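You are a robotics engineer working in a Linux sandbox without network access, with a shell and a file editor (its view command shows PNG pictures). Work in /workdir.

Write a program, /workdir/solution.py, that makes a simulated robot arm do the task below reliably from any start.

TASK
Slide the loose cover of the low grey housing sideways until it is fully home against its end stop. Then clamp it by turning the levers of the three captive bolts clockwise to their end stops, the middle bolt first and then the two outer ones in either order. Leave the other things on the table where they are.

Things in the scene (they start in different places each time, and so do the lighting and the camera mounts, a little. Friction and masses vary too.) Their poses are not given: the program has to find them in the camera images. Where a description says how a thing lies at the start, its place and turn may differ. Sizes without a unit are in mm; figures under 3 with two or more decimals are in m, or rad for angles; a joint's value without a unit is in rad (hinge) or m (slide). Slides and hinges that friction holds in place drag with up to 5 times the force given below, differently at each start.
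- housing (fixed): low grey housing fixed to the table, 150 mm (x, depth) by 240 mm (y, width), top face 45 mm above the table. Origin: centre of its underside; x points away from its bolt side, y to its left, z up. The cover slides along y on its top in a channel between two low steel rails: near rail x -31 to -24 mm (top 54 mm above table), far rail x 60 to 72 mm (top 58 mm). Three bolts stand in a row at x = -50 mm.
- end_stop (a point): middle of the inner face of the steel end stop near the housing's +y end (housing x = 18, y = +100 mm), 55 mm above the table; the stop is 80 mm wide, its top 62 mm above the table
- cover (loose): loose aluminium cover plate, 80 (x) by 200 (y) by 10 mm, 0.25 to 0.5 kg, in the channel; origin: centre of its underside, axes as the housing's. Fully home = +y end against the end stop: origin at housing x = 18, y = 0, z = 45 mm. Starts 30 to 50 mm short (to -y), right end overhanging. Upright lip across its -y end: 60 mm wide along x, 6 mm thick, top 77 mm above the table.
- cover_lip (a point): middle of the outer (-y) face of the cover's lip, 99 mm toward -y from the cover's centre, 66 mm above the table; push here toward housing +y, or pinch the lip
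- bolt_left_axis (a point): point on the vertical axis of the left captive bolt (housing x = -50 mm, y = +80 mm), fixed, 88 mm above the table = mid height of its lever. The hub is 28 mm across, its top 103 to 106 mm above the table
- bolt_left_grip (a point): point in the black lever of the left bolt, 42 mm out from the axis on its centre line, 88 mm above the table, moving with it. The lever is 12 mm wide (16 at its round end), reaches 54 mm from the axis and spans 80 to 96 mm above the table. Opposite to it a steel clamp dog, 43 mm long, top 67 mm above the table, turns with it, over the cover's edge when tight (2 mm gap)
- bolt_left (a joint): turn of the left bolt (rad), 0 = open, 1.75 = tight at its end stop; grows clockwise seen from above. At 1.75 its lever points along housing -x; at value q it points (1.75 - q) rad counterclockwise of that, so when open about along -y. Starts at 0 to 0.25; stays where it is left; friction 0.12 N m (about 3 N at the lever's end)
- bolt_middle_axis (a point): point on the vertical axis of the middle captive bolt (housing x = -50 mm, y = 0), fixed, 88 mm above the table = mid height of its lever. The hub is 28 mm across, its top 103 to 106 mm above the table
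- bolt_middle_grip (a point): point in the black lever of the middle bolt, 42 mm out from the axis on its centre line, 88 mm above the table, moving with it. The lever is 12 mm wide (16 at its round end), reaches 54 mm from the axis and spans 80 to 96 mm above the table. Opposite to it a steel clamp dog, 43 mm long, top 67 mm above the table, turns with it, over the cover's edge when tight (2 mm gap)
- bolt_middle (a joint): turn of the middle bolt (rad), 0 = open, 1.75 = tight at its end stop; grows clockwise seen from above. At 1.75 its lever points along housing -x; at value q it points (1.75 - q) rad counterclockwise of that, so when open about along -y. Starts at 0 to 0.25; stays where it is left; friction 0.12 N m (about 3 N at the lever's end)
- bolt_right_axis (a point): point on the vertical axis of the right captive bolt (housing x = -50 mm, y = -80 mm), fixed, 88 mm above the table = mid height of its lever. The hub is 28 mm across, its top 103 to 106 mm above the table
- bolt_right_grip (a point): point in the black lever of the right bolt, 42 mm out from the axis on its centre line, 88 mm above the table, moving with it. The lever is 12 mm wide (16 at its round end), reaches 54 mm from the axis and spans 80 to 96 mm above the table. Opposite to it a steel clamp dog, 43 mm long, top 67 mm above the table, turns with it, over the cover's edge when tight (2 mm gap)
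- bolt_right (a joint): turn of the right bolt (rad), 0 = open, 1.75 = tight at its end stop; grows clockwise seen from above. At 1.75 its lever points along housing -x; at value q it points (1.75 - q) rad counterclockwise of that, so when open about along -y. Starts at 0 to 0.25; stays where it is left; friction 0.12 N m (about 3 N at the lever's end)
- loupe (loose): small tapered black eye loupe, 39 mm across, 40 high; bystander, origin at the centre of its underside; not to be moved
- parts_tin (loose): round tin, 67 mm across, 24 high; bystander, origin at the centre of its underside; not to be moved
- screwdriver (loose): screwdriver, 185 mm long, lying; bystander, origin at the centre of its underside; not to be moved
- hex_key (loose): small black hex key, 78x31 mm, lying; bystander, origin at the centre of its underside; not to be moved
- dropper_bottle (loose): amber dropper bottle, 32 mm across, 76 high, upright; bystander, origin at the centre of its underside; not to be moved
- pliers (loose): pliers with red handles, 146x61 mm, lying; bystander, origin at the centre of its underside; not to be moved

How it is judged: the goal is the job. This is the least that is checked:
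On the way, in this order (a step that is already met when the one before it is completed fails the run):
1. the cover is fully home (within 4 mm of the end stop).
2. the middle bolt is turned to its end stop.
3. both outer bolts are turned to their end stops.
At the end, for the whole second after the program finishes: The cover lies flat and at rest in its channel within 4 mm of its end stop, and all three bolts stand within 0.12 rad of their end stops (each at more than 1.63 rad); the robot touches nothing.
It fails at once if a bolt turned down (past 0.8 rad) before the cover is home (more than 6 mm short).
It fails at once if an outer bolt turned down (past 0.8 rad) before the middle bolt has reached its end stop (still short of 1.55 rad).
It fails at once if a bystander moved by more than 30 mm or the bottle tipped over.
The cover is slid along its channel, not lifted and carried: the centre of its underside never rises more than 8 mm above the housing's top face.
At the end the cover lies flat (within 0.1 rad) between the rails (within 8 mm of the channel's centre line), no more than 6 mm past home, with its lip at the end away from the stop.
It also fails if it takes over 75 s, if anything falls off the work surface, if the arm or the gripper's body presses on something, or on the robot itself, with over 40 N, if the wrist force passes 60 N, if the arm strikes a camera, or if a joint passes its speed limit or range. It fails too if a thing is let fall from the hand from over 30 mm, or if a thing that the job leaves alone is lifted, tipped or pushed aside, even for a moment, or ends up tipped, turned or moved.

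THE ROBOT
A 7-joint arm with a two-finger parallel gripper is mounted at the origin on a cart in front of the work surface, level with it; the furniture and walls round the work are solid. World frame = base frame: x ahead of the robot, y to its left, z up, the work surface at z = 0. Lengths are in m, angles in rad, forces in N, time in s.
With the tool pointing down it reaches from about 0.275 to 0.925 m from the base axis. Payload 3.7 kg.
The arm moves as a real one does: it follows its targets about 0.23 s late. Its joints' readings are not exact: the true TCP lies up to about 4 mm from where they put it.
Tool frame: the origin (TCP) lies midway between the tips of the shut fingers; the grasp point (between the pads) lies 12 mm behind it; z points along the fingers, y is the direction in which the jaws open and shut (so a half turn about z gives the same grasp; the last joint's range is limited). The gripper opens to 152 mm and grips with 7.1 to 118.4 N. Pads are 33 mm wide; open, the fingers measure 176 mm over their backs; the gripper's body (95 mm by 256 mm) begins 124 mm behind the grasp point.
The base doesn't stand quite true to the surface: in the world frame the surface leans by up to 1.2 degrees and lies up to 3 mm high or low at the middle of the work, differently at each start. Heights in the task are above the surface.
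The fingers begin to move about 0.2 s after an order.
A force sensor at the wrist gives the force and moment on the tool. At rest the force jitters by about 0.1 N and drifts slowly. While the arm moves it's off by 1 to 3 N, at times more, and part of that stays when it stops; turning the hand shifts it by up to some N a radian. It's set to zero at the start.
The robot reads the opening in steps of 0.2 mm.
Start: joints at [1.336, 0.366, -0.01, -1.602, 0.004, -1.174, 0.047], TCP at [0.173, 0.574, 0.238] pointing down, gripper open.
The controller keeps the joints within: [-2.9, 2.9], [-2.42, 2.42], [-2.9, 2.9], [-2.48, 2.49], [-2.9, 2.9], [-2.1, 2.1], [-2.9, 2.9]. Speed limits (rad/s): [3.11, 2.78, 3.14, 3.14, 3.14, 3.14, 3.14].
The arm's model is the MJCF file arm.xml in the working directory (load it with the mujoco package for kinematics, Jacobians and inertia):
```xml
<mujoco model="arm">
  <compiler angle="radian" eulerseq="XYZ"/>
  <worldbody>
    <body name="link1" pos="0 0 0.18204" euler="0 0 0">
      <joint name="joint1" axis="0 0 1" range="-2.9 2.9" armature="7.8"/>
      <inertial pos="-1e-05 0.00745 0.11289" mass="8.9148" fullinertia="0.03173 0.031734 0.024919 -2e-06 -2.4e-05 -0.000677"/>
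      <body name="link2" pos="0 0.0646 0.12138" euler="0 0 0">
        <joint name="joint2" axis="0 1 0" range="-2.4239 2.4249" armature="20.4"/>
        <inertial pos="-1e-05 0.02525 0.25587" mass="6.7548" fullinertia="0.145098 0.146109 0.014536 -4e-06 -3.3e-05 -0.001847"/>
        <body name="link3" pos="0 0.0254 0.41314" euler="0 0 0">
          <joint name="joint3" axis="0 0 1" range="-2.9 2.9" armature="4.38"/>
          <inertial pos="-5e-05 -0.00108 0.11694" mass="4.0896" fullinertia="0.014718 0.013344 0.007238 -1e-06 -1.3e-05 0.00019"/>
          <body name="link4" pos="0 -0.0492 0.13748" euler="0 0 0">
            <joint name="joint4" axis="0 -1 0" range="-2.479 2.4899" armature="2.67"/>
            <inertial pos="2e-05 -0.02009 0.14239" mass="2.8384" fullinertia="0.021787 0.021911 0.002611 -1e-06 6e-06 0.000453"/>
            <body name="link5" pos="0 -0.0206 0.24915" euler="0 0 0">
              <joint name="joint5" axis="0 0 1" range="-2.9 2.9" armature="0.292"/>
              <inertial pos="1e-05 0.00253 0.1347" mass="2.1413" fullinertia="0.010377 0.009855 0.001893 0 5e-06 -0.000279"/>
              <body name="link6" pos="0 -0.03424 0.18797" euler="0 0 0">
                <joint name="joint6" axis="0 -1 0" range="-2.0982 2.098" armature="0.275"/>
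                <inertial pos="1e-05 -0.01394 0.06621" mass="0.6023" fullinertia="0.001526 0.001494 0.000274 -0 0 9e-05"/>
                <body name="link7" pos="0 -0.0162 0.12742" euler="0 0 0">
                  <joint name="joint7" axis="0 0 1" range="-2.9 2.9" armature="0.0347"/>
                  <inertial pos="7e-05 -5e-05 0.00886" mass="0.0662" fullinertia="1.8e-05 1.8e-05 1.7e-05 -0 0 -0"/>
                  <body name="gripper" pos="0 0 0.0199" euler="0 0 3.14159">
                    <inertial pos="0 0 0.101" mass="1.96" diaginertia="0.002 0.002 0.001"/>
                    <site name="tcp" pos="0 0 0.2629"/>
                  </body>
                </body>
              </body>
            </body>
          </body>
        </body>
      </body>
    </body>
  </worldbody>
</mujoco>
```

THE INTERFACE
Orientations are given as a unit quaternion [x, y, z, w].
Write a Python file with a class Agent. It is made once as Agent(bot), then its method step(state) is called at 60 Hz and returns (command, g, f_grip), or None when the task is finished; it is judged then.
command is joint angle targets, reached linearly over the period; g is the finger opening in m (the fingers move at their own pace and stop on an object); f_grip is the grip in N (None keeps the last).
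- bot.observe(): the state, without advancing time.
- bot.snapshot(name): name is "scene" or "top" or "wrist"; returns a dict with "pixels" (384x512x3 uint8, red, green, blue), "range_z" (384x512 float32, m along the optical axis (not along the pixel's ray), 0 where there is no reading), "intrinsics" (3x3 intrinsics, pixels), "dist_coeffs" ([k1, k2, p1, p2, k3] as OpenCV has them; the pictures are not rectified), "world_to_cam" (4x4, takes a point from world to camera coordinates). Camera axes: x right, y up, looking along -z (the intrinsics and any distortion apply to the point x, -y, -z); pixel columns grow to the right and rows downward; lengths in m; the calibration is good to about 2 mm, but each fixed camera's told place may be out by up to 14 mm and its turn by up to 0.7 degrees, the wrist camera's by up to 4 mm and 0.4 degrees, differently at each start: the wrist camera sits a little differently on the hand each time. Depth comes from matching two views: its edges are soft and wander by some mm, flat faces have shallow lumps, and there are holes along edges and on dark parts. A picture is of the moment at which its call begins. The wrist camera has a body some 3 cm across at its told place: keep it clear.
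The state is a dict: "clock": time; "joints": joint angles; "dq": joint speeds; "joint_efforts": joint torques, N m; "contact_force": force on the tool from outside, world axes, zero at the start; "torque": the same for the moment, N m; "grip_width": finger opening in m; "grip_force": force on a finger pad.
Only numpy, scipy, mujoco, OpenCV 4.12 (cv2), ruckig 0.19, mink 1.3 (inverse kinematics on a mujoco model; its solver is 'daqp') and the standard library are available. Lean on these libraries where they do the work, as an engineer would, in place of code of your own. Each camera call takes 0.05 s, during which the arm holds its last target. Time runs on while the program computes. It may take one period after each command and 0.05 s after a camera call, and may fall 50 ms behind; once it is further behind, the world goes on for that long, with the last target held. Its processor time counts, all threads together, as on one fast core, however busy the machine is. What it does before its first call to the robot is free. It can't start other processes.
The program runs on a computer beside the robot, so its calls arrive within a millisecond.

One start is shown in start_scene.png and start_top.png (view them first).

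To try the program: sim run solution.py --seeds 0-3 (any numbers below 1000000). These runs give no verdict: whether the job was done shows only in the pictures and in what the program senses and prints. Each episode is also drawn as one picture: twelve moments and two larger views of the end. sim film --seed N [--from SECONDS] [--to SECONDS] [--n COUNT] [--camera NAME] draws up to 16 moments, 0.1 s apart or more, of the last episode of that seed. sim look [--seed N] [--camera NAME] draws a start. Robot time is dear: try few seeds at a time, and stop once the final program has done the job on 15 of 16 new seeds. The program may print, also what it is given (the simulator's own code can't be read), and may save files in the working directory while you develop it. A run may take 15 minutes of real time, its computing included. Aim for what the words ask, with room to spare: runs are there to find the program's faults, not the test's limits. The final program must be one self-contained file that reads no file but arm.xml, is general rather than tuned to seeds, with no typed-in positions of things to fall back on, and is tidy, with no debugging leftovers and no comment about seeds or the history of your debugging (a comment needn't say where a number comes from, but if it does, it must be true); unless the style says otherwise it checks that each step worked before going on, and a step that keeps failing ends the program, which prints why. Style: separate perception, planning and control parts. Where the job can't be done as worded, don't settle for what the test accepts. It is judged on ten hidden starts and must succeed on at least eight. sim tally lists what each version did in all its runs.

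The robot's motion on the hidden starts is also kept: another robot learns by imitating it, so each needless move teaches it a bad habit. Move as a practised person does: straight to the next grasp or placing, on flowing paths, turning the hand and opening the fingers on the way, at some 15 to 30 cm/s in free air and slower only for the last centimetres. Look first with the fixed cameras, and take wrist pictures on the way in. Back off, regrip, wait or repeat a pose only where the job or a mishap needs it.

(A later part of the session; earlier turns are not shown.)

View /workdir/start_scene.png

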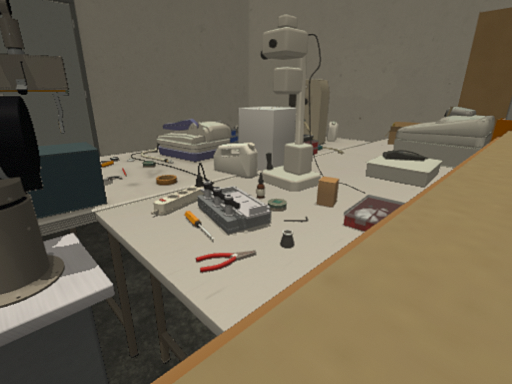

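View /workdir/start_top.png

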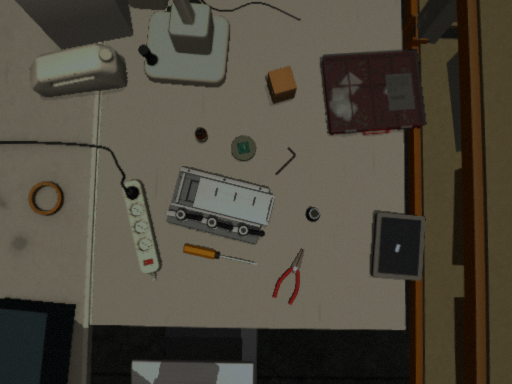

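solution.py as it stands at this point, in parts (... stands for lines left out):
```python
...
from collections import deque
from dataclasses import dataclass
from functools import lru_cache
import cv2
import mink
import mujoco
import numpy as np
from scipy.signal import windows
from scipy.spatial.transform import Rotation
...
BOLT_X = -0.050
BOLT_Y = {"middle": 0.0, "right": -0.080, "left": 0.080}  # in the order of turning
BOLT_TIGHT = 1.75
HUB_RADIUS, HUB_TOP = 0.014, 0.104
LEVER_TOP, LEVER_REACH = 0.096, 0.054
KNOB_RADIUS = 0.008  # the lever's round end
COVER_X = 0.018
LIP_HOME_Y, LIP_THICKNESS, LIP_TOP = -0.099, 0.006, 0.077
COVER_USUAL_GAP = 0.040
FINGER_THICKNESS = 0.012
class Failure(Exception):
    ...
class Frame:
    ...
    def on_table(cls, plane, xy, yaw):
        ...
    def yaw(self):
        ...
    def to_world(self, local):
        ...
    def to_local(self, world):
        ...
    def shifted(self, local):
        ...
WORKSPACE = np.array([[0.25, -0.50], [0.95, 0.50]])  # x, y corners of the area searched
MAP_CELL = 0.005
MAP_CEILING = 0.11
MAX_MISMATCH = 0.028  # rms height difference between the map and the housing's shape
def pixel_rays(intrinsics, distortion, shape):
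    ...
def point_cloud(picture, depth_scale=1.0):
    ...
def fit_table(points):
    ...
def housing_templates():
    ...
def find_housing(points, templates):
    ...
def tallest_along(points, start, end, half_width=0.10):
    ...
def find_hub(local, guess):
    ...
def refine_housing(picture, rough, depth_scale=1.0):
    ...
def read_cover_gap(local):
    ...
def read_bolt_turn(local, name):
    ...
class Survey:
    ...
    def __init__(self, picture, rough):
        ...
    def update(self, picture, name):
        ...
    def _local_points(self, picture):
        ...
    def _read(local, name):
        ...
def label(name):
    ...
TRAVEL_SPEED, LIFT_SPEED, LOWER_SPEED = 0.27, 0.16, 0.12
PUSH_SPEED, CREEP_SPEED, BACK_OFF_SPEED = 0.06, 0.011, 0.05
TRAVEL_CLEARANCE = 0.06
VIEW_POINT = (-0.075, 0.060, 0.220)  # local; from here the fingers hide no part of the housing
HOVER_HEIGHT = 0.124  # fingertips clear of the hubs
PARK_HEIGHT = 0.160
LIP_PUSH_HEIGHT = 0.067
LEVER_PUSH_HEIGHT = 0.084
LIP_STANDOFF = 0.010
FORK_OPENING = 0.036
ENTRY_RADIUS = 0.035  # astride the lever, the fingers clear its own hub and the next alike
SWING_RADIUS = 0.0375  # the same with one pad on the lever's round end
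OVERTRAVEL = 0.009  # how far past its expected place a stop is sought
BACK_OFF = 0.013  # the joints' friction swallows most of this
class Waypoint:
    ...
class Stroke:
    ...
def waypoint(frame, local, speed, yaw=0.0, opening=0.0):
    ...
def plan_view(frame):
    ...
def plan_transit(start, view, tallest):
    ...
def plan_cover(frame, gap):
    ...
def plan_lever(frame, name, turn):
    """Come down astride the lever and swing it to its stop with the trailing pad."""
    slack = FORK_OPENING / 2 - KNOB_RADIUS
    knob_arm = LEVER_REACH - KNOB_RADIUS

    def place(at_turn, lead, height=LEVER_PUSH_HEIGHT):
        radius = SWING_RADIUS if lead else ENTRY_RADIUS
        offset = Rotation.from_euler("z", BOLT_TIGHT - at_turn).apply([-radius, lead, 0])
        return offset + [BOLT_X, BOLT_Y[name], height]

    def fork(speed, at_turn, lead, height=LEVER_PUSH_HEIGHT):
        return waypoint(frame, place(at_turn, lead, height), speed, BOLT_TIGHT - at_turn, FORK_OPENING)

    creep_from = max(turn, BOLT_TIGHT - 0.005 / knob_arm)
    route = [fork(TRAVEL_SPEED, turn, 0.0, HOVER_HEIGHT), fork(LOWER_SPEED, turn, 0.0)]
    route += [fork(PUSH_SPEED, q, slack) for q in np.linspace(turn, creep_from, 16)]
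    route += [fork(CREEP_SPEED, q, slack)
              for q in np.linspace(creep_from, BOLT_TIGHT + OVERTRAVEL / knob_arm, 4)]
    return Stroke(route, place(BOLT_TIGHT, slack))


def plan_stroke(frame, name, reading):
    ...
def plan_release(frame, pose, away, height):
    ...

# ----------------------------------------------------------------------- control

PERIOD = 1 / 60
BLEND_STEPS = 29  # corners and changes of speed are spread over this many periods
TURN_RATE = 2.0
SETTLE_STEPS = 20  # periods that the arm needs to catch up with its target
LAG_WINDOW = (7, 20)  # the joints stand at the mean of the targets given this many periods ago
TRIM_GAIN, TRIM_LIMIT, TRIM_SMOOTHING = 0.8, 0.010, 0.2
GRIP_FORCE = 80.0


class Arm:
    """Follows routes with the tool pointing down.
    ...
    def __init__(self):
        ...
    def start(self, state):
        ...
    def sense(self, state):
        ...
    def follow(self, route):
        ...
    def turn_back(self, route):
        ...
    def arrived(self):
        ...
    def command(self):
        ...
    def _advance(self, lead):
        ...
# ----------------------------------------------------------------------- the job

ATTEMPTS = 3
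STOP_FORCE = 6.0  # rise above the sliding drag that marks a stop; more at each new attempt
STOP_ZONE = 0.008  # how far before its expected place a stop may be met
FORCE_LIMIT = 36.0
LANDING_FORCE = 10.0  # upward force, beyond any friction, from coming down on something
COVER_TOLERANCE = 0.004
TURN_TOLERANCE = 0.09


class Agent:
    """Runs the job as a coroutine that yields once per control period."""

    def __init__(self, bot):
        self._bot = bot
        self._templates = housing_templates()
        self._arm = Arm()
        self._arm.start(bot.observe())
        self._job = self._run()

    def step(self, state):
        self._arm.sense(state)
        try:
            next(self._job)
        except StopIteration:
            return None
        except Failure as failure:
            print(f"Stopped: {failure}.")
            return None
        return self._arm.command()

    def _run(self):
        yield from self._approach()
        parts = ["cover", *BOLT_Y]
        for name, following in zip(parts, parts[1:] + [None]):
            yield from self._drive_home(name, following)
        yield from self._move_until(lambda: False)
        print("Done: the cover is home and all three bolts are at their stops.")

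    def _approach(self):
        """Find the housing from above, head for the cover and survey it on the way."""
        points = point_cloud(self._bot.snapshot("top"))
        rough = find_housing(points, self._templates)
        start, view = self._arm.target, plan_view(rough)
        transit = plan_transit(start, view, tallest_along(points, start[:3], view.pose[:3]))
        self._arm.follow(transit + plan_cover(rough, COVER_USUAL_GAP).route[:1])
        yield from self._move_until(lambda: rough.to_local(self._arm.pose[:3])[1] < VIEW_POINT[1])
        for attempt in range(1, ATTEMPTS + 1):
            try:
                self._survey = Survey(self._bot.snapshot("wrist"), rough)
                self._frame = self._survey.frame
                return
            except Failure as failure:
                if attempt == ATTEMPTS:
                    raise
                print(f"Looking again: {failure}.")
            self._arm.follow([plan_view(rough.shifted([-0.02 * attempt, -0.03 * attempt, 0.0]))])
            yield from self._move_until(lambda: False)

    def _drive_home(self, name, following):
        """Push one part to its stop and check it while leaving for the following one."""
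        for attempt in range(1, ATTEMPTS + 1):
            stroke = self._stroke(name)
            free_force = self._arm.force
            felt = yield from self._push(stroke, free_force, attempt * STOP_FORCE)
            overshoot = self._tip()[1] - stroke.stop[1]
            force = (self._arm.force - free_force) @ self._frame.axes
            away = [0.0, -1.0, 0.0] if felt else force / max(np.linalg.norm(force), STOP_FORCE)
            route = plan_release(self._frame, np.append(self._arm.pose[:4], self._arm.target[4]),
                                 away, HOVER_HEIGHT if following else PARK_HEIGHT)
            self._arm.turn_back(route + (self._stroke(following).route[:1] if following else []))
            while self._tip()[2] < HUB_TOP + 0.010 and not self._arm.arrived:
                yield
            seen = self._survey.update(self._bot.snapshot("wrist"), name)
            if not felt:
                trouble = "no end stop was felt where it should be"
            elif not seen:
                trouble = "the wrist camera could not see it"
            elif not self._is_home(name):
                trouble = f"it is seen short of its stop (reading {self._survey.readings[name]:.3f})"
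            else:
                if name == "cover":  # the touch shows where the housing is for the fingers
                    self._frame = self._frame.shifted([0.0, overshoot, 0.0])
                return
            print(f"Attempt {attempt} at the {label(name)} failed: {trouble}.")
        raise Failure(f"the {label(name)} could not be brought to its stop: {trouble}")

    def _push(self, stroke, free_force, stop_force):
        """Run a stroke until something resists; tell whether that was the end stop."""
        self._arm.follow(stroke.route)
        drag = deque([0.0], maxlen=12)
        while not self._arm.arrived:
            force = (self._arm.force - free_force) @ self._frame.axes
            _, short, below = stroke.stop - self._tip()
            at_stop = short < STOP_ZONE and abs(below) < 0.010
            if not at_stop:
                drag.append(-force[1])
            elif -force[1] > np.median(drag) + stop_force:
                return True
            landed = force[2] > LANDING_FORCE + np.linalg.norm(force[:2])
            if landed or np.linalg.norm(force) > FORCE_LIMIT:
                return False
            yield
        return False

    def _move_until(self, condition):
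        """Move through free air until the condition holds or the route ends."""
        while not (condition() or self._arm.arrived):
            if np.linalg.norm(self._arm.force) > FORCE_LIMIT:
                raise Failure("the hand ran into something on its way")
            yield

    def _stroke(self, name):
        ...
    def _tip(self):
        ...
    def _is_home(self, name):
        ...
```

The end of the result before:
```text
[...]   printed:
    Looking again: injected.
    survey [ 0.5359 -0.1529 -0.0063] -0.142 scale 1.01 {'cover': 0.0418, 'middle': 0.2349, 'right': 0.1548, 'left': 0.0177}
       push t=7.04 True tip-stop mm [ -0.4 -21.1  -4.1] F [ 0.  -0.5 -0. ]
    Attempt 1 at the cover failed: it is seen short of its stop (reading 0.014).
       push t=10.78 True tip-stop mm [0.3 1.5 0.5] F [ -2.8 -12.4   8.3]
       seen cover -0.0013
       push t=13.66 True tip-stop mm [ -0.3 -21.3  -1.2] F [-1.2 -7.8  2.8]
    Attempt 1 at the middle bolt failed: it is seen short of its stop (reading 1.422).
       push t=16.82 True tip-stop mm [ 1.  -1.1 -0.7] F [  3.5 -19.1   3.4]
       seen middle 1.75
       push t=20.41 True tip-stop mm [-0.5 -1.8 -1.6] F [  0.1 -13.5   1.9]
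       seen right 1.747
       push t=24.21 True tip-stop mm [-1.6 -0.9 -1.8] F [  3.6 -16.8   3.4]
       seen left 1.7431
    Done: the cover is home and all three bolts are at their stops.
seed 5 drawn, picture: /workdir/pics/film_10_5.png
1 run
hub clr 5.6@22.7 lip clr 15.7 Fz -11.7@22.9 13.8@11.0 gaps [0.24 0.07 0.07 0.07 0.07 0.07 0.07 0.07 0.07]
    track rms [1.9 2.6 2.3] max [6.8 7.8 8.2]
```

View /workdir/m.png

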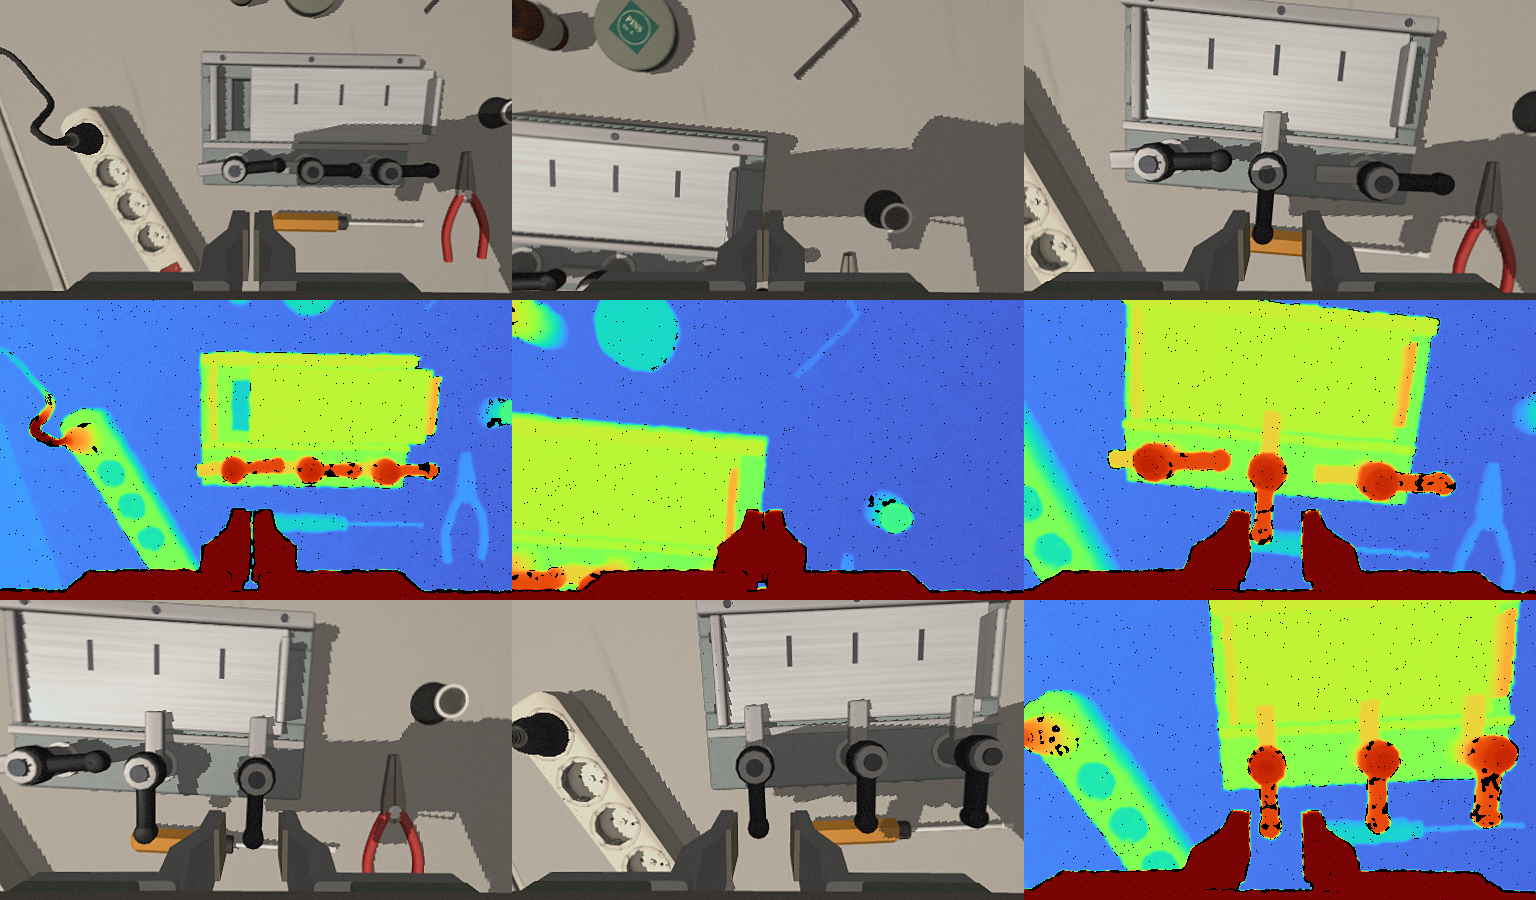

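```bash
cd /workdir; python - <<'E'
s=open('solution.py').read()
def R(a,b):
    global s
    assert s.count(a)==1,a
    s=s.replace(a,b)
R("creep_from = max(turn, BOLT_TIGHT - 0.005 / knob_arm)","creep_from = BOLT_TIGHT - 0.005 / knob_arm")
R("np.linspace(turn, creep_from, 16)","np.linspace(min(turn, creep_from), creep_from, 16)")
R("COVER_TOLERANCE = 0.004\nTURN_TOLERANCE = 0.09","COVER_TOLERANCE = 0.003\nTURN_TOLERANCE = 0.06")
a=s.index("    def _drive_home");b=s.index("    def _push")
s=s[:a]+'''    def _drive_home(self, name, following):
        """Push one part to its stop and check it while leaving for the following one."""
        for attempt in range(1, ATTEMPTS + 1):
            stroke = self._stroke(name)
            free_force = self._arm.force
            felt = yield from self._push(stroke, free_force, attempt * STOP_FORCE)
            overshoot = self._tip()[1] - stroke.stop[1]
            yield from self._release(felt, free_force, following)
            if self._survey.update(self._bot.snapshot("wrist"), name):
                home = self._is_home(name)
            elif felt:
                print(f"The {label(name)} could not be seen, but its stop was felt in the right place.")
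                home = True
            else:
                raise Failure(f"the {label(name)} met no end stop and cannot be seen")
            if home:
                if felt and name == "cover":  # the touch shows where the housing is for the fingers
                    self._frame = self._frame.shifted([0.0, overshoot, 0.0])
                return
            print(f"Attempt {attempt}: the {label(name)} is still short of its stop.")
        raise Failure(f"the {label(name)} did not reach its stop in {ATTEMPTS} attempts")

    def _release(self, from_stop, free_force, following):
        """Leave for the following part, if any; return once the fingers are above the hubs."""
        force = (self._arm.force - free_force) @ self._frame.axes
        away = [0.0, -1.0, 0.0] if from_stop else force / max(np.linalg.norm(force), STOP_FORCE)
        pose = np.append(self._arm.pose[:4], self._arm.target[4])
        route = plan_release(self._frame, pose, away, HOVER_HEIGHT if following else PARK_HEIGHT)
        if following:
            route.append(self._stroke(following).route[0])
        self._arm.turn_back(route)
        while self._tip()[2] < HUB_TOP + 0.010 and not self._arm.arrived:
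            yield

'''+s[b:]
R("def _move_until(self, condition):","def _move(self, until=lambda: False):")
R("while not (condition() or","while not (until() or")
s=s.replace("self._move_until(lambda: False)","self._move()").replace("self._move_until(lambda","self._move(until=lambda")
R("        self._job = self._run()\n","        self._survey = None\n        self._frame = None  # the surveyed pose, later corrected by touch\n        self._job = self._run()\n")
R('''            except Failure as failure:
                if attempt''','''            except Failure as failure:
                if attempt''')
R("LAG_WINDOW = (7, 20)  # the joints stand at the mean of the targets given this many periods ago","LAG_WINDOW = (7, 20)  # the joints follow about the mean of the targets of so many periods ago")
open('solution.py','w').write(s)
E
sed -n '/^# -* planning/,$p' solution.py; sim run solution.py --seeds 100-107
```

```text
# ---------------------------------------------------------------------- planning

TRAVEL_SPEED, LIFT_SPEED, LOWER_SPEED = 0.27, 0.16, 0.12
PUSH_SPEED, CREEP_SPEED, BACK_OFF_SPEED = 0.06, 0.011, 0.05
TRAVEL_CLEARANCE = 0.06
VIEW_POINT = (-0.075, 0.060, 0.220)  # local; from here the fingers hide no part of the housing
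HOVER_HEIGHT = 0.124  # fingertips clear of the hubs
PARK_HEIGHT = 0.160
LIP_PUSH_HEIGHT = 0.067
LEVER_PUSH_HEIGHT = 0.084
LIP_STANDOFF = 0.010
FORK_OPENING = 0.036
ENTRY_RADIUS = 0.035  # astride the lever, the fingers clear its own hub and the next alike
SWING_RADIUS = 0.0375  # the same with one pad on the lever's round end
OVERTRAVEL = 0.009  # how far past its expected place a stop is sought
BACK_OFF = 0.013  # the joints' friction swallows most of this


@dataclass(frozen=True)
class Waypoint:
    """A pose (world x, y, z, yaw, finger opening) and the speed on the way to it."""

    pose: np.ndarray
    speed: float


@dataclass(frozen=True)
class Stroke:
    """A route that starts above a part and pushes it to its stop, ending along housing +y."""

    route: list
    stop: np.ndarray  # local place of the TCP at which the stop is expected


def waypoint(frame, local, speed, yaw=0.0, opening=0.0):
    return Waypoint(np.append(frame.to_world(local), [frame.yaw + yaw, opening]), speed)


def plan_view(frame):
    return waypoint(frame, VIEW_POINT, TRAVEL_SPEED)


def plan_transit(start, view, tallest):
    """From the start pose to the view point, over whatever stands in between."""
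    route = []
    for share in (0.15, 0.65):
        pose = start + share * (view.pose - start)
        pose[2] = max(pose[2], tallest + TRAVEL_CLEARANCE)
        route.append(Waypoint(pose, TRAVEL_SPEED))
    return route + [view]


def plan_cover(frame, gap):
    """Come down behind the lip with shut fingers and push the cover home."""
    stop = np.array([COVER_X, LIP_HOME_Y - FINGER_THICKNESS, LIP_PUSH_HEIGHT])
    entry = stop - [0, gap + LIP_STANDOFF, 0]
    return Stroke([waypoint(frame, [*entry[:2], HOVER_HEIGHT], TRAVEL_SPEED),
                   waypoint(frame, entry, LOWER_SPEED),
                   waypoint(frame, stop - [0, 0.007, 0], PUSH_SPEED),
                   waypoint(frame, stop + [0, OVERTRAVEL, 0], CREEP_SPEED)], stop)


def plan_lever(frame, name, turn):
    """Come down astride the lever and swing it to its stop with the trailing pad."""
    slack = FORK_OPENING / 2 - KNOB_RADIUS
    knob_arm = LEVER_REACH - KNOB_RADIUS

    def place(at_turn, lead, height=LEVER_PUSH_HEIGHT):
        radius = SWING_RADIUS if lead else ENTRY_RADIUS
        offset = Rotation.from_euler("z", BOLT_TIGHT - at_turn).apply([-radius, lead, 0])
        return offset + [BOLT_X, BOLT_Y[name], height]

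    def fork(speed, at_turn, lead, height=LEVER_PUSH_HEIGHT):
        return waypoint(frame, place(at_turn, lead, height), speed, BOLT_TIGHT - at_turn, FORK_OPENING)

    creep_from = BOLT_TIGHT - 0.005 / knob_arm
    route = [fork(TRAVEL_SPEED, turn, 0.0, HOVER_HEIGHT), fork(LOWER_SPEED, turn, 0.0)]
    route += [fork(PUSH_SPEED, q, slack) for q in np.linspace(min(turn, creep_from), creep_from, 16)]
    route += [fork(CREEP_SPEED, q, slack)
              for q in np.linspace(creep_from, BOLT_TIGHT + OVERTRAVEL / knob_arm, 4)]
    return Stroke(route, place(BOLT_TIGHT, slack))


def plan_stroke(frame, name, reading):
    return plan_cover(frame, reading) if name == "cover" else plan_lever(frame, name, reading)


def plan_release(frame, pose, away, height):
    """Ease off in the local direction away, so that the fingers drag on nothing, then rise."""
    local = frame.to_local(pose[:3]) + BACK_OFF * np.asarray(away)
    yaw, opening = pose[3] - frame.yaw, pose[4]
    return [waypoint(frame, local, BACK_OFF_SPEED, yaw, opening),
            waypoint(frame, [*local[:2], height], LIFT_SPEED, yaw, opening)]


# ----------------------------------------------------------------------- control

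PERIOD = 1 / 60
BLEND_STEPS = 29  # corners and changes of speed are spread over this many periods
TURN_RATE = 2.0
SETTLE_STEPS = 20  # periods that the arm needs to catch up with its target
LAG_WINDOW = (7, 20)  # the joints follow about the mean of the targets of so many periods ago
TRIM_GAIN, TRIM_LIMIT, TRIM_SMOOTHING = 0.8, 0.010, 0.2
GRIP_FORCE = 80.0


class Arm:
    """Follows routes with the tool pointing down.

    A lead point runs along the route's straight legs. The target is a moving average of
    it, which rounds the corners and lets a route be replaced while the arm is moving.
    A small trim on the joint targets makes up for what friction holds the joints back.
    """

    def __init__(self):
        model = mujoco.MjModel.from_xml_path("arm.xml")
        self._commanded = mink.Configuration(model)
        self._measured = mink.Configuration(model)
        self._tool = mink.FrameTask("tcp", "site", position_cost=1.0, orientation_cost=0.5)
        self._elbow = mink.PostureTask(model, cost=np.array([0, 0, 0.01, 0, 0, 0, 0]))
        self._elbow.set_target(np.zeros(model.nq))
        self._limits = [mink.ConfigurationLimit(model, min_distance_from_limits=0.05)]
        self._weights = windows.triang(BLEND_STEPS) / windows.triang(BLEND_STEPS).sum()
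        self._forces = deque(maxlen=3)
        self._trail = deque(maxlen=BLEND_STEPS)
        self._route = deque()
        self._idle_steps = 0
        self._past_joints = deque(maxlen=LAG_WINDOW[1])
        self._trim = np.zeros(model.nq)

    def start(self, state):
        self._commanded.update(state["joints"])
        self._past_joints.extend([self._commanded.q.copy()] * LAG_WINDOW[1])
        self._clock = state["clock"]
        self.sense(state)
        self.target = self.pose.copy()
        self._trail.extend([self.target] * BLEND_STEPS)

    def sense(self, state):
        self._measured.update(state["joints"])
        tool = self._measured.get_transform_frame_to_world("tcp", "site").as_matrix()
        self.pose = np.append(tool[:3, 3], [np.arctan2(tool[1, 0], tool[0, 0]), state["grip_width"]])
        self._forces.append(np.array(state["contact_force"]))
        self.force = np.mean(self._forces, axis=0)
        periods, self._clock = round((state["clock"] - self._clock) / PERIOD), state["clock"]
        self._past_joints.extend([self._commanded.q.copy()] * periods)
        due = np.array(self._past_joints)[:-LAG_WINDOW[0]].mean(axis=0)
        behind = np.clip(due - state["joints"], -TRIM_LIMIT, TRIM_LIMIT)
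        self._trim += TRIM_SMOOTHING * (TRIM_GAIN * behind - self._trim)

    def follow(self, route):
        self._route = deque(route)
        self._idle_steps = 0

    def turn_back(self, route):
        """Set off along a new route at once, with no blending from the motion so far."""
        self.follow(route)
        ahead = [self.target]
        for _ in range(BLEND_STEPS // 2):
            ahead.append(self._advance(ahead[-1]))
        self._trail.extend([2 * self.target - pose for pose in ahead[:0:-1]] + ahead)

    @property
    def arrived(self):
        return self._idle_steps > BLEND_STEPS + SETTLE_STEPS

    def command(self):
        """Advance by one period and return the order for the robot."""
        self._idle_steps = 0 if self._route else self._idle_steps + 1
        self._trail.append(self._advance(self._trail[-1]))
        self.target = self._weights @ np.array(self._trail)
        rotation = mink.SO3.from_rpy_radians(np.pi, 0.0, self.target[3])
        self._tool.set_target(mink.SE3.from_rotation_and_translation(rotation, self.target[:3]))
        for _ in range(2):
            velocity = mink.solve_ik(self._commanded, [self._tool, self._elbow], PERIOD, "daqp",
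                                     damping=1e-6, limits=self._limits)
            self._commanded.integrate_inplace(velocity, PERIOD)
        return self._commanded.q + self._trim, max(float(self.target[4]), 0.0), GRIP_FORCE

    def _advance(self, lead):
        time_left = PERIOD
        while self._route:
            leg = self._route[0].pose - lead
            duration = max(np.linalg.norm(leg[:3]) / self._route[0].speed, abs(leg[3]) / TURN_RATE)
            if duration > time_left:
                return lead + leg * time_left / duration
            time_left -= duration
            lead = self._route.popleft().pose
        return lead


# ----------------------------------------------------------------------- the job

ATTEMPTS = 3
STOP_FORCE = 6.0  # rise above the sliding drag that marks a stop; more at each new attempt
STOP_ZONE = 0.008  # how far before its expected place a stop may be met
FORCE_LIMIT = 36.0
LANDING_FORCE = 10.0  # upward force, beyond any friction, from coming down on something
COVER_TOLERANCE = 0.003
TURN_TOLERANCE = 0.06


class Agent:
    """Runs the job as a coroutine that yields once per control period."""

    def __init__(self, bot):
        self._bot = bot
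        self._templates = housing_templates()
        self._arm = Arm()
        self._arm.start(bot.observe())
        self._survey = None
        self._frame = None  # the surveyed pose, later corrected by touch
        self._job = self._run()

    def step(self, state):
        self._arm.sense(state)
        try:
            next(self._job)
        except StopIteration:
            return None
        except Failure as failure:
            print(f"Stopped: {failure}.")
            return None
        return self._arm.command()

    def _run(self):
        yield from self._approach()
        parts = ["cover", *BOLT_Y]
        for name, following in zip(parts, parts[1:] + [None]):
            yield from self._drive_home(name, following)
        yield from self._move()
        print("Done: the cover is home and all three bolts are at their stops.")

    def _approach(self):
        """Find the housing from above, head for the cover and survey it on the way."""
        points = point_cloud(self._bot.snapshot("top"))
        rough = find_housing(points, self._templates)
        start, view = self._arm.target, plan_view(rough)
        transit = plan_transit(start, view, tallest_along(points, start[:3], view.pose[:3]))
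        self._arm.follow(transit + plan_cover(rough, COVER_USUAL_GAP).route[:1])
        yield from self._move(until=lambda: rough.to_local(self._arm.pose[:3])[1] < VIEW_POINT[1])
        for attempt in range(1, ATTEMPTS + 1):
            try:
                self._survey = Survey(self._bot.snapshot("wrist"), rough)
                self._frame = self._survey.frame
                return
            except Failure as failure:
                if attempt == ATTEMPTS:
                    raise
                print(f"Looking again: {failure}.")
            self._arm.follow([plan_view(rough.shifted([-0.02 * attempt, -0.03 * attempt, 0.0]))])
            yield from self._move()

    def _drive_home(self, name, following):
        """Push one part to its stop and check it while leaving for the following one."""
        for attempt in range(1, ATTEMPTS + 1):
            stroke = self._stroke(name)
            free_force = self._arm.force
            felt = yield from self._push(stroke, free_force, attempt * STOP_FORCE)
            overshoot = self._tip()[1] - stroke.stop[1]
            yield from self._release(felt, free_force, following)
            if self._survey.update(self._bot.snapshot("wrist"), name):
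                home = self._is_home(name)
            elif felt:
                print(f"The {label(name)} could not be seen, but its stop was felt in the right place.")
                home = True
            else:
                raise Failure(f"the {label(name)} met no end stop and cannot be seen")
            if home:
                if felt and name == "cover":  # the touch shows where the housing is for the fingers
                    self._frame = self._frame.shifted([0.0, overshoot, 0.0])
                return
            print(f"Attempt {attempt}: the {label(name)} is still short of its stop.")
        raise Failure(f"the {label(name)} did not reach its stop in {ATTEMPTS} attempts")

    def _release(self, from_stop, free_force, following):
        """Leave for the following part, if any; return once the fingers are above the hubs."""
        force = (self._arm.force - free_force) @ self._frame.axes
        away = [0.0, -1.0, 0.0] if from_stop else force / max(np.linalg.norm(force), STOP_FORCE)
        pose = np.append(self._arm.pose[:4], self._arm.target[4])
        route = plan_release(self._frame, pose, away, HOVER_HEIGHT if following else PARK_HEIGHT)
        if following:
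            route.append(self._stroke(following).route[0])
        self._arm.turn_back(route)
        while self._tip()[2] < HUB_TOP + 0.010 and not self._arm.arrived:
            yield

    def _push(self, stroke, free_force, stop_force):
        """Run a stroke until something resists; tell whether that was the end stop."""
        self._arm.follow(stroke.route)
        drag = deque([0.0], maxlen=12)
        while not self._arm.arrived:
            force = (self._arm.force - free_force) @ self._frame.axes
            _, short, below = stroke.stop - self._tip()
            at_stop = short < STOP_ZONE and abs(below) < 0.010
            if not at_stop:
                drag.append(-force[1])
            elif -force[1] > np.median(drag) + stop_force:
                return True
            landed = force[2] > LANDING_FORCE + np.linalg.norm(force[:2])
            if landed or np.linalg.norm(force) > FORCE_LIMIT:
                return False
            yield
        return False

    def _move(self, until=lambda: False):
        """Move through free air until the condition holds or the route ends."""
        while not (until() or self._arm.arrived):
            if np.linalg.norm(self._arm.force) > FORCE_LIMIT:
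                raise Failure("the hand ran into something on its way")
            yield

    def _stroke(self, name):
        return plan_stroke(self._frame, name, self._survey.readings[name])

    def _tip(self):
        return self._frame.to_local(self._arm.pose[:3])

    def _is_home(self, name):
        reading = self._survey.readings[name]
        return reading < COVER_TOLERANCE if name == "cover" else reading > BOLT_TIGHT - TURN_TOLERANCE
seed 100: ran (19.77 s, 0.2 s of it while the program computed)
  peaks (forces smoothed over 0.04 s; joint_speed as a share of its limit): {'wrist_N': 26.1, 'joint_speed': 0.7}
  printed:
    Done: the cover is home and all three bolts are at their stops.
seed 101: ran (19.58 s, 0.2 s of it while the program computed)
  peaks (forces smoothed over 0.04 s; joint_speed as a share of its limit): {'wrist_N': 32.45, 'joint_speed': 0.69}
  printed:
    Done: the cover is home and all three bolts are at their stops.
seed 102: ran (20.25 s, 0.2 s of it while the program computed)
  peaks (forces smoothed over 0.04 s; joint_speed as a share of its limit): {'wrist_N': 31.44, 'joint_speed': 0.69}
  printed:
    Done: the cover is home and all three bolts are at their stops.
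seed 103: ran (20.73 s, 0.2 s of it while the program computed)
  peaks (forces smoothed over 0.04 s; joint_speed as a share of its limit): {'wrist_N': 29.98, 'joint_speed': 0.67}
  printed:
    Done: the cover is home and all three bolts are at their stops.
seed 104: ran (19.67 s, 0.17 s of it while the program computed)
  peaks (forces smoothed over 0.04 s; joint_speed as a share of its limit): {'wrist_N': 30.65, 'joint_speed': 0.71}
  printed:
    Done: the cover is home and all three bolts are at their stops.
seed 105: ran (20.88 s, 0.18 s of it while the program computed)
  peaks (forces smoothed over 0.04 s; joint_speed as a share of its limit): {'wrist_N': 27.48, 'joint_speed': 0.68}
  printed:
    Done: the cover is home and all three bolts are at their stops.
seed 106: ran (20.12 s, 0.18 s of it while the program computed)
  peaks (forces smoothed over 0.04 s; joint_speed as a share of its limit): {'wrist_N': 33.87, 'joint_speed': 0.7}
  printed:
    Done: the cover is home and all three bolts are at their stops.
seed 107: ran (20.49 s, 0.19 s of it while the program computed)
  peaks (forces smoothed over 0.04 s; joint_speed as a share of its limit): {'wrist_N': 25.41, 'joint_speed': 0.68}
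  printed:
    Done: the cover is home and all three bolts are at their stops.
seed 100 drawn, picture: /workdir/pics/film_18_100.png
seed 101 drawn, picture: /workdir/pics/film_18_101.png
seed 102 drawn, picture: /workdir/pics/film_18_102.png
seed 103 drawn, picture: /workdir/pics/film_18_103.png
seed 104 drawn, picture: /workdir/pics/film_18_104.png
seed 105 drawn, picture: /workdir/pics/film_18_105.png
seed 106 drawn, picture: /workdir/pics/film_18_106.png
seed 107 drawn, picture: /workdir/pics/film_18_107.png
8 run
```

```bash
cd /workdir; sim run solution.py --seeds 108-115 | grep -v -e drawn -e printed; python - <<'E'
import cv2,glob,numpy as np,subprocess
W=[];T=[]
for s in range(100,116):
    im=cv2.imread(glob.glob(f'pics/film_*_{s}.png')[0]);w=cv2.resize(im[675:1015,50:600],(400,247));cv2.putText(w,str(s),(5,240),0,.6,(255,255,255));W.append(w)
    p=subprocess.run(f'sim look --seed {s} --camera top',shell=True,capture_output=True,text=True).stdout.split()[-1]
    a=cv2.imread(p);b=cv2.resize(im[675:,600:],(512,384),interpolation=cv2.INTER_AREA)
    a=cv2.cvtColor(a,6).astype(float)[90:330,110:390];b=cv2.cvtColor(b,6).astype(float)[90:330,110:390]
    a*=160/np.median(a[:,-40:]);b*=160/np.median(b[:,-40:]);T.append(cv2.resize(np.uint8(np.clip(np.dstack([b,b,a]),0,255)),(400,343)))
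for n,X in(('m',W),('m2',T)): cv2.imwrite(n+'.png',np.vstack([np.hstack(X[i:i+4]) for i in range(0,16,4)]))
E
sim tally solution.py
```

View /workdir/m.png

View /workdir/m2.png

```text
seed 108: ran (19.69 s, 0.19 s of it while the program computed)
  peaks (forces smoothed over 0.04 s; joint_speed as a share of its limit): {'wrist_N': 25.79, 'joint_speed': 0.7}
    Done: the cover is home and all three bolts are at their stops.
seed 109: ran (20.56 s, 0.19 s of it while the program computed)
  peaks (forces smoothed over 0.04 s; joint_speed as a share of its limit): {'wrist_N': 30.84, 'joint_speed': 0.68}
    Done: the cover is home and all three bolts are at their stops.
seed 110: ran (19.97 s, 0.18 s of it while the program computed)
  peaks (forces smoothed over 0.04 s; joint_speed as a share of its limit): {'wrist_N': 24.83, 'joint_speed': 0.68}
    Done: the cover is home and all three bolts are at their stops.
seed 111: ran (20.71 s, 0.19 s of it while the program computed)
  peaks (forces smoothed over 0.04 s; joint_speed as a share of its limit): {'wrist_N': 25.64, 'joint_speed': 0.68}
    Done: the cover is home and all three bolts are at their stops.
seed 112: ran (20.69 s, 0.17 s of it while the program computed)
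  peaks (forces smoothed over 0.04 s; joint_speed as a share of its limit): {'wrist_N': 34.56, 'joint_speed': 0.71}
    Done: the cover is home and all three bolts are at their stops.
seed 113: ran (19.88 s, 0.18 s of it while the program computed)
  peaks (forces smoothed over 0.04 s; joint_speed as a share of its limit): {'wrist_N': 35.08, 'joint_speed': 0.69}
    Done: the cover is home and all three bolts are at their stops.
seed 114: ran (20.55 s, 0.2 s of it while the program computed)
  peaks (forces smoothed over 0.04 s; joint_speed as a share of its limit): {'wrist_N': 31.17, 'joint_speed': 0.67}
    Done: the cover is home and all three bolts are at their stops.
seed 115: ran (20.48 s, 0.2 s of it while the program computed)
  peaks (forces smoothed over 0.04 s; joint_speed as a share of its limit): {'wrist_N': 29.79, 'joint_speed': 0.68}
    Done: the cover is home and all three bolts are at their stops.
8 run
version 1, dev/grab.py: 2 runs, on seeds 1-2; peak wrist force 0 N, highest fall 0 mm, largest shift of a thing to be left alone 0 mm
version 2, dev/fly.py: 1 runs, on seeds 2; peak wrist force 2 N, highest fall 0 mm, largest shift of a thing to be left alone 0 mm
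version 3, dev/logged.py: 1 runs, on seeds 1; peak wrist force 32 N, highest fall 0 mm, largest shift of a thing to be left alone 0 mm
version 4, dev/logged.py: 3 runs, on seeds 2-4; peak wrist force 33 N, highest fall 0 mm, largest shift of a thing to be left alone 0 mm
version 5, dev/logged.py: 2 runs, on seeds 2-3; peak wrist force 31 N, highest fall 0 mm, largest shift of a thing to be left alone 0 mm
version 6, dev/fault.py: 1 runs, on seeds 5; peak wrist force 30 N, highest fall 0 mm, largest shift of a thing to be left alone 0 mm
version 7, solution.py as it stands: 16 runs, on seeds 100-115; peak wrist force 35 N, highest fall 0 mm, largest shift of a thing to be left alone 0 mm
```

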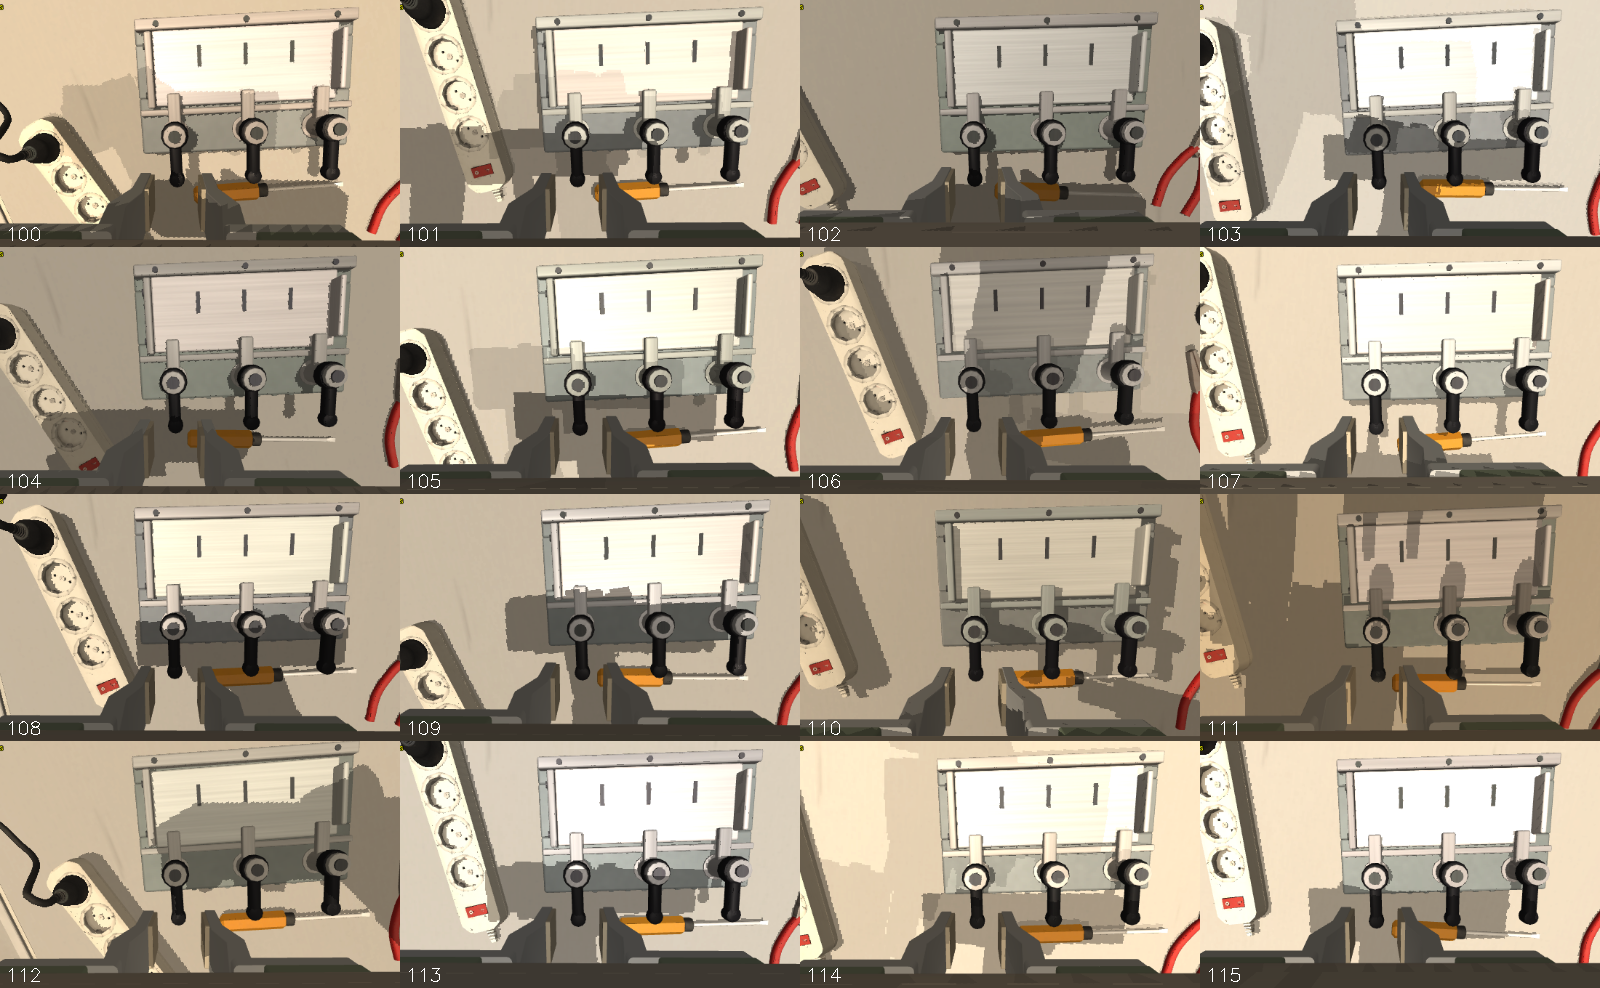

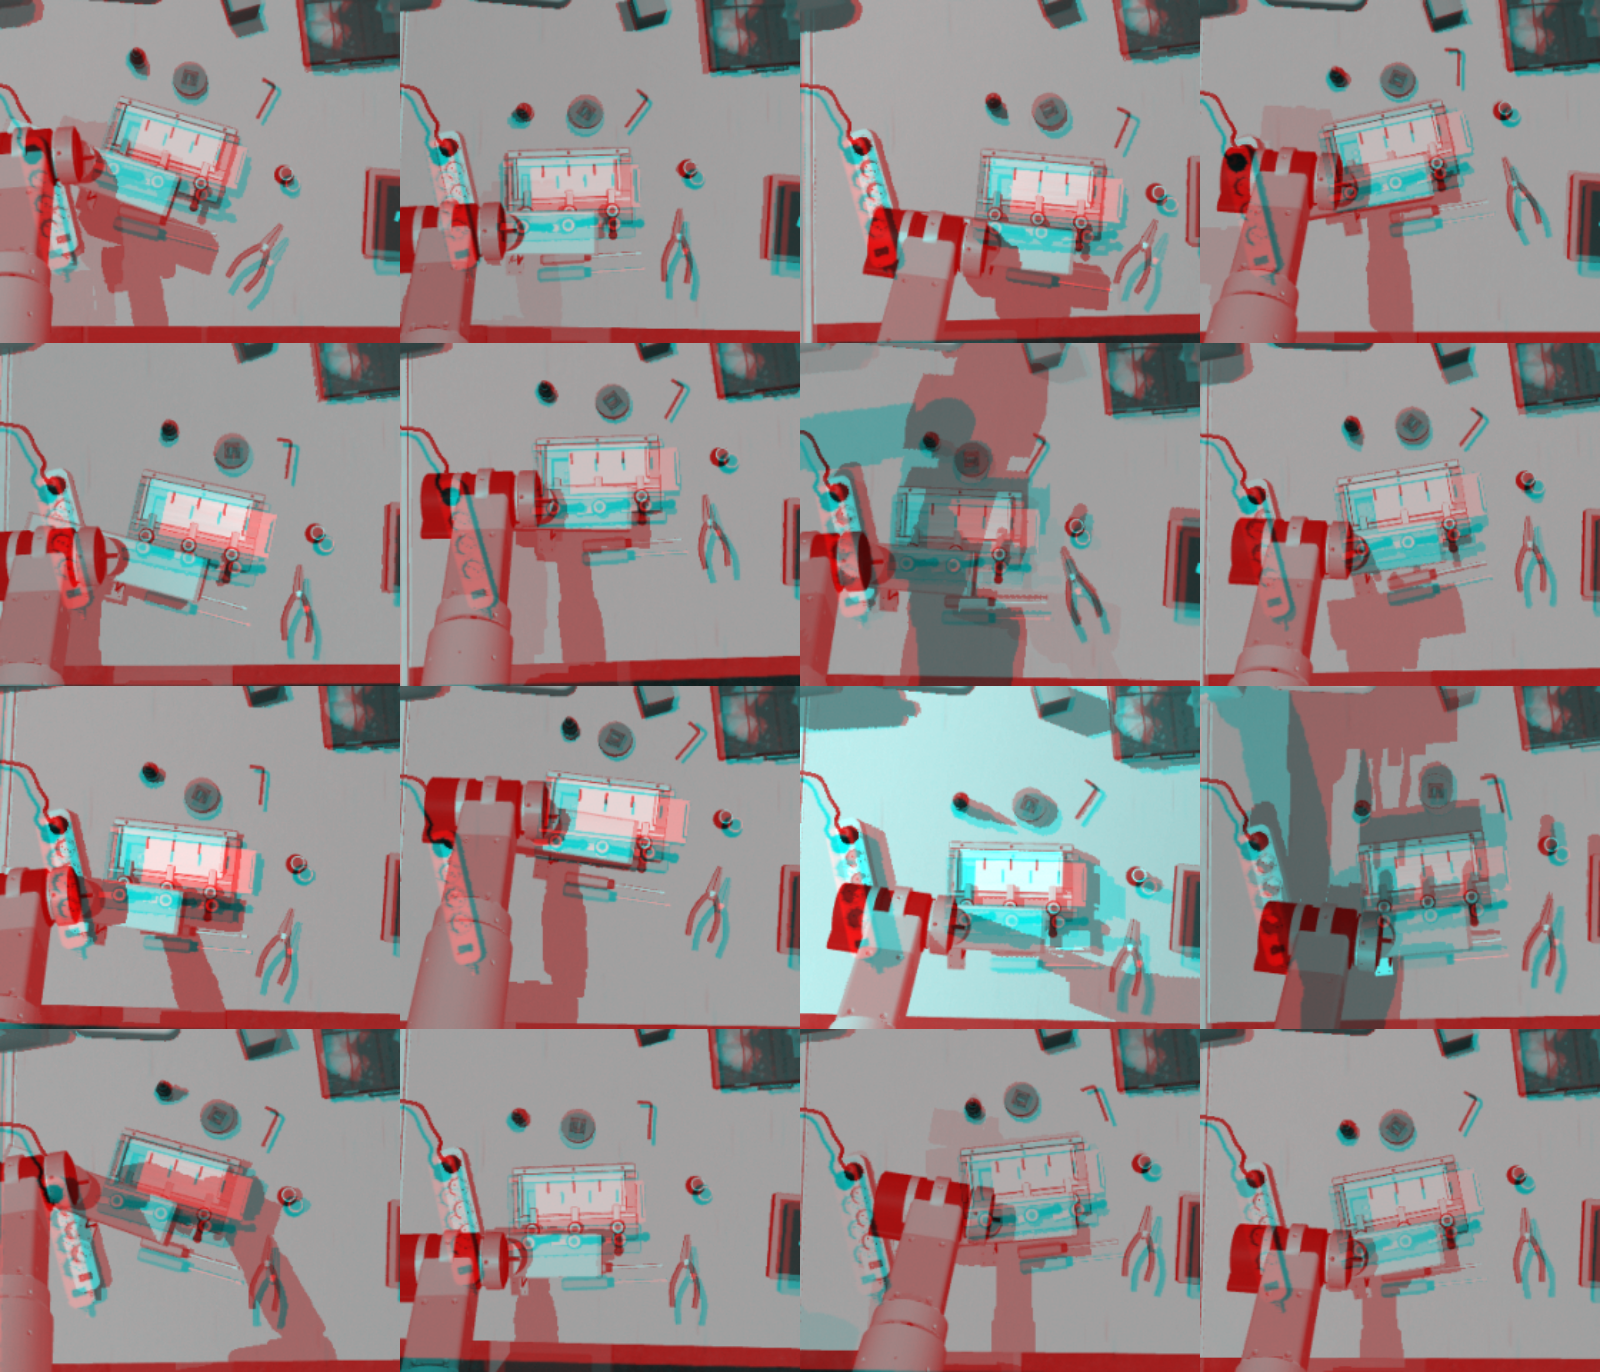

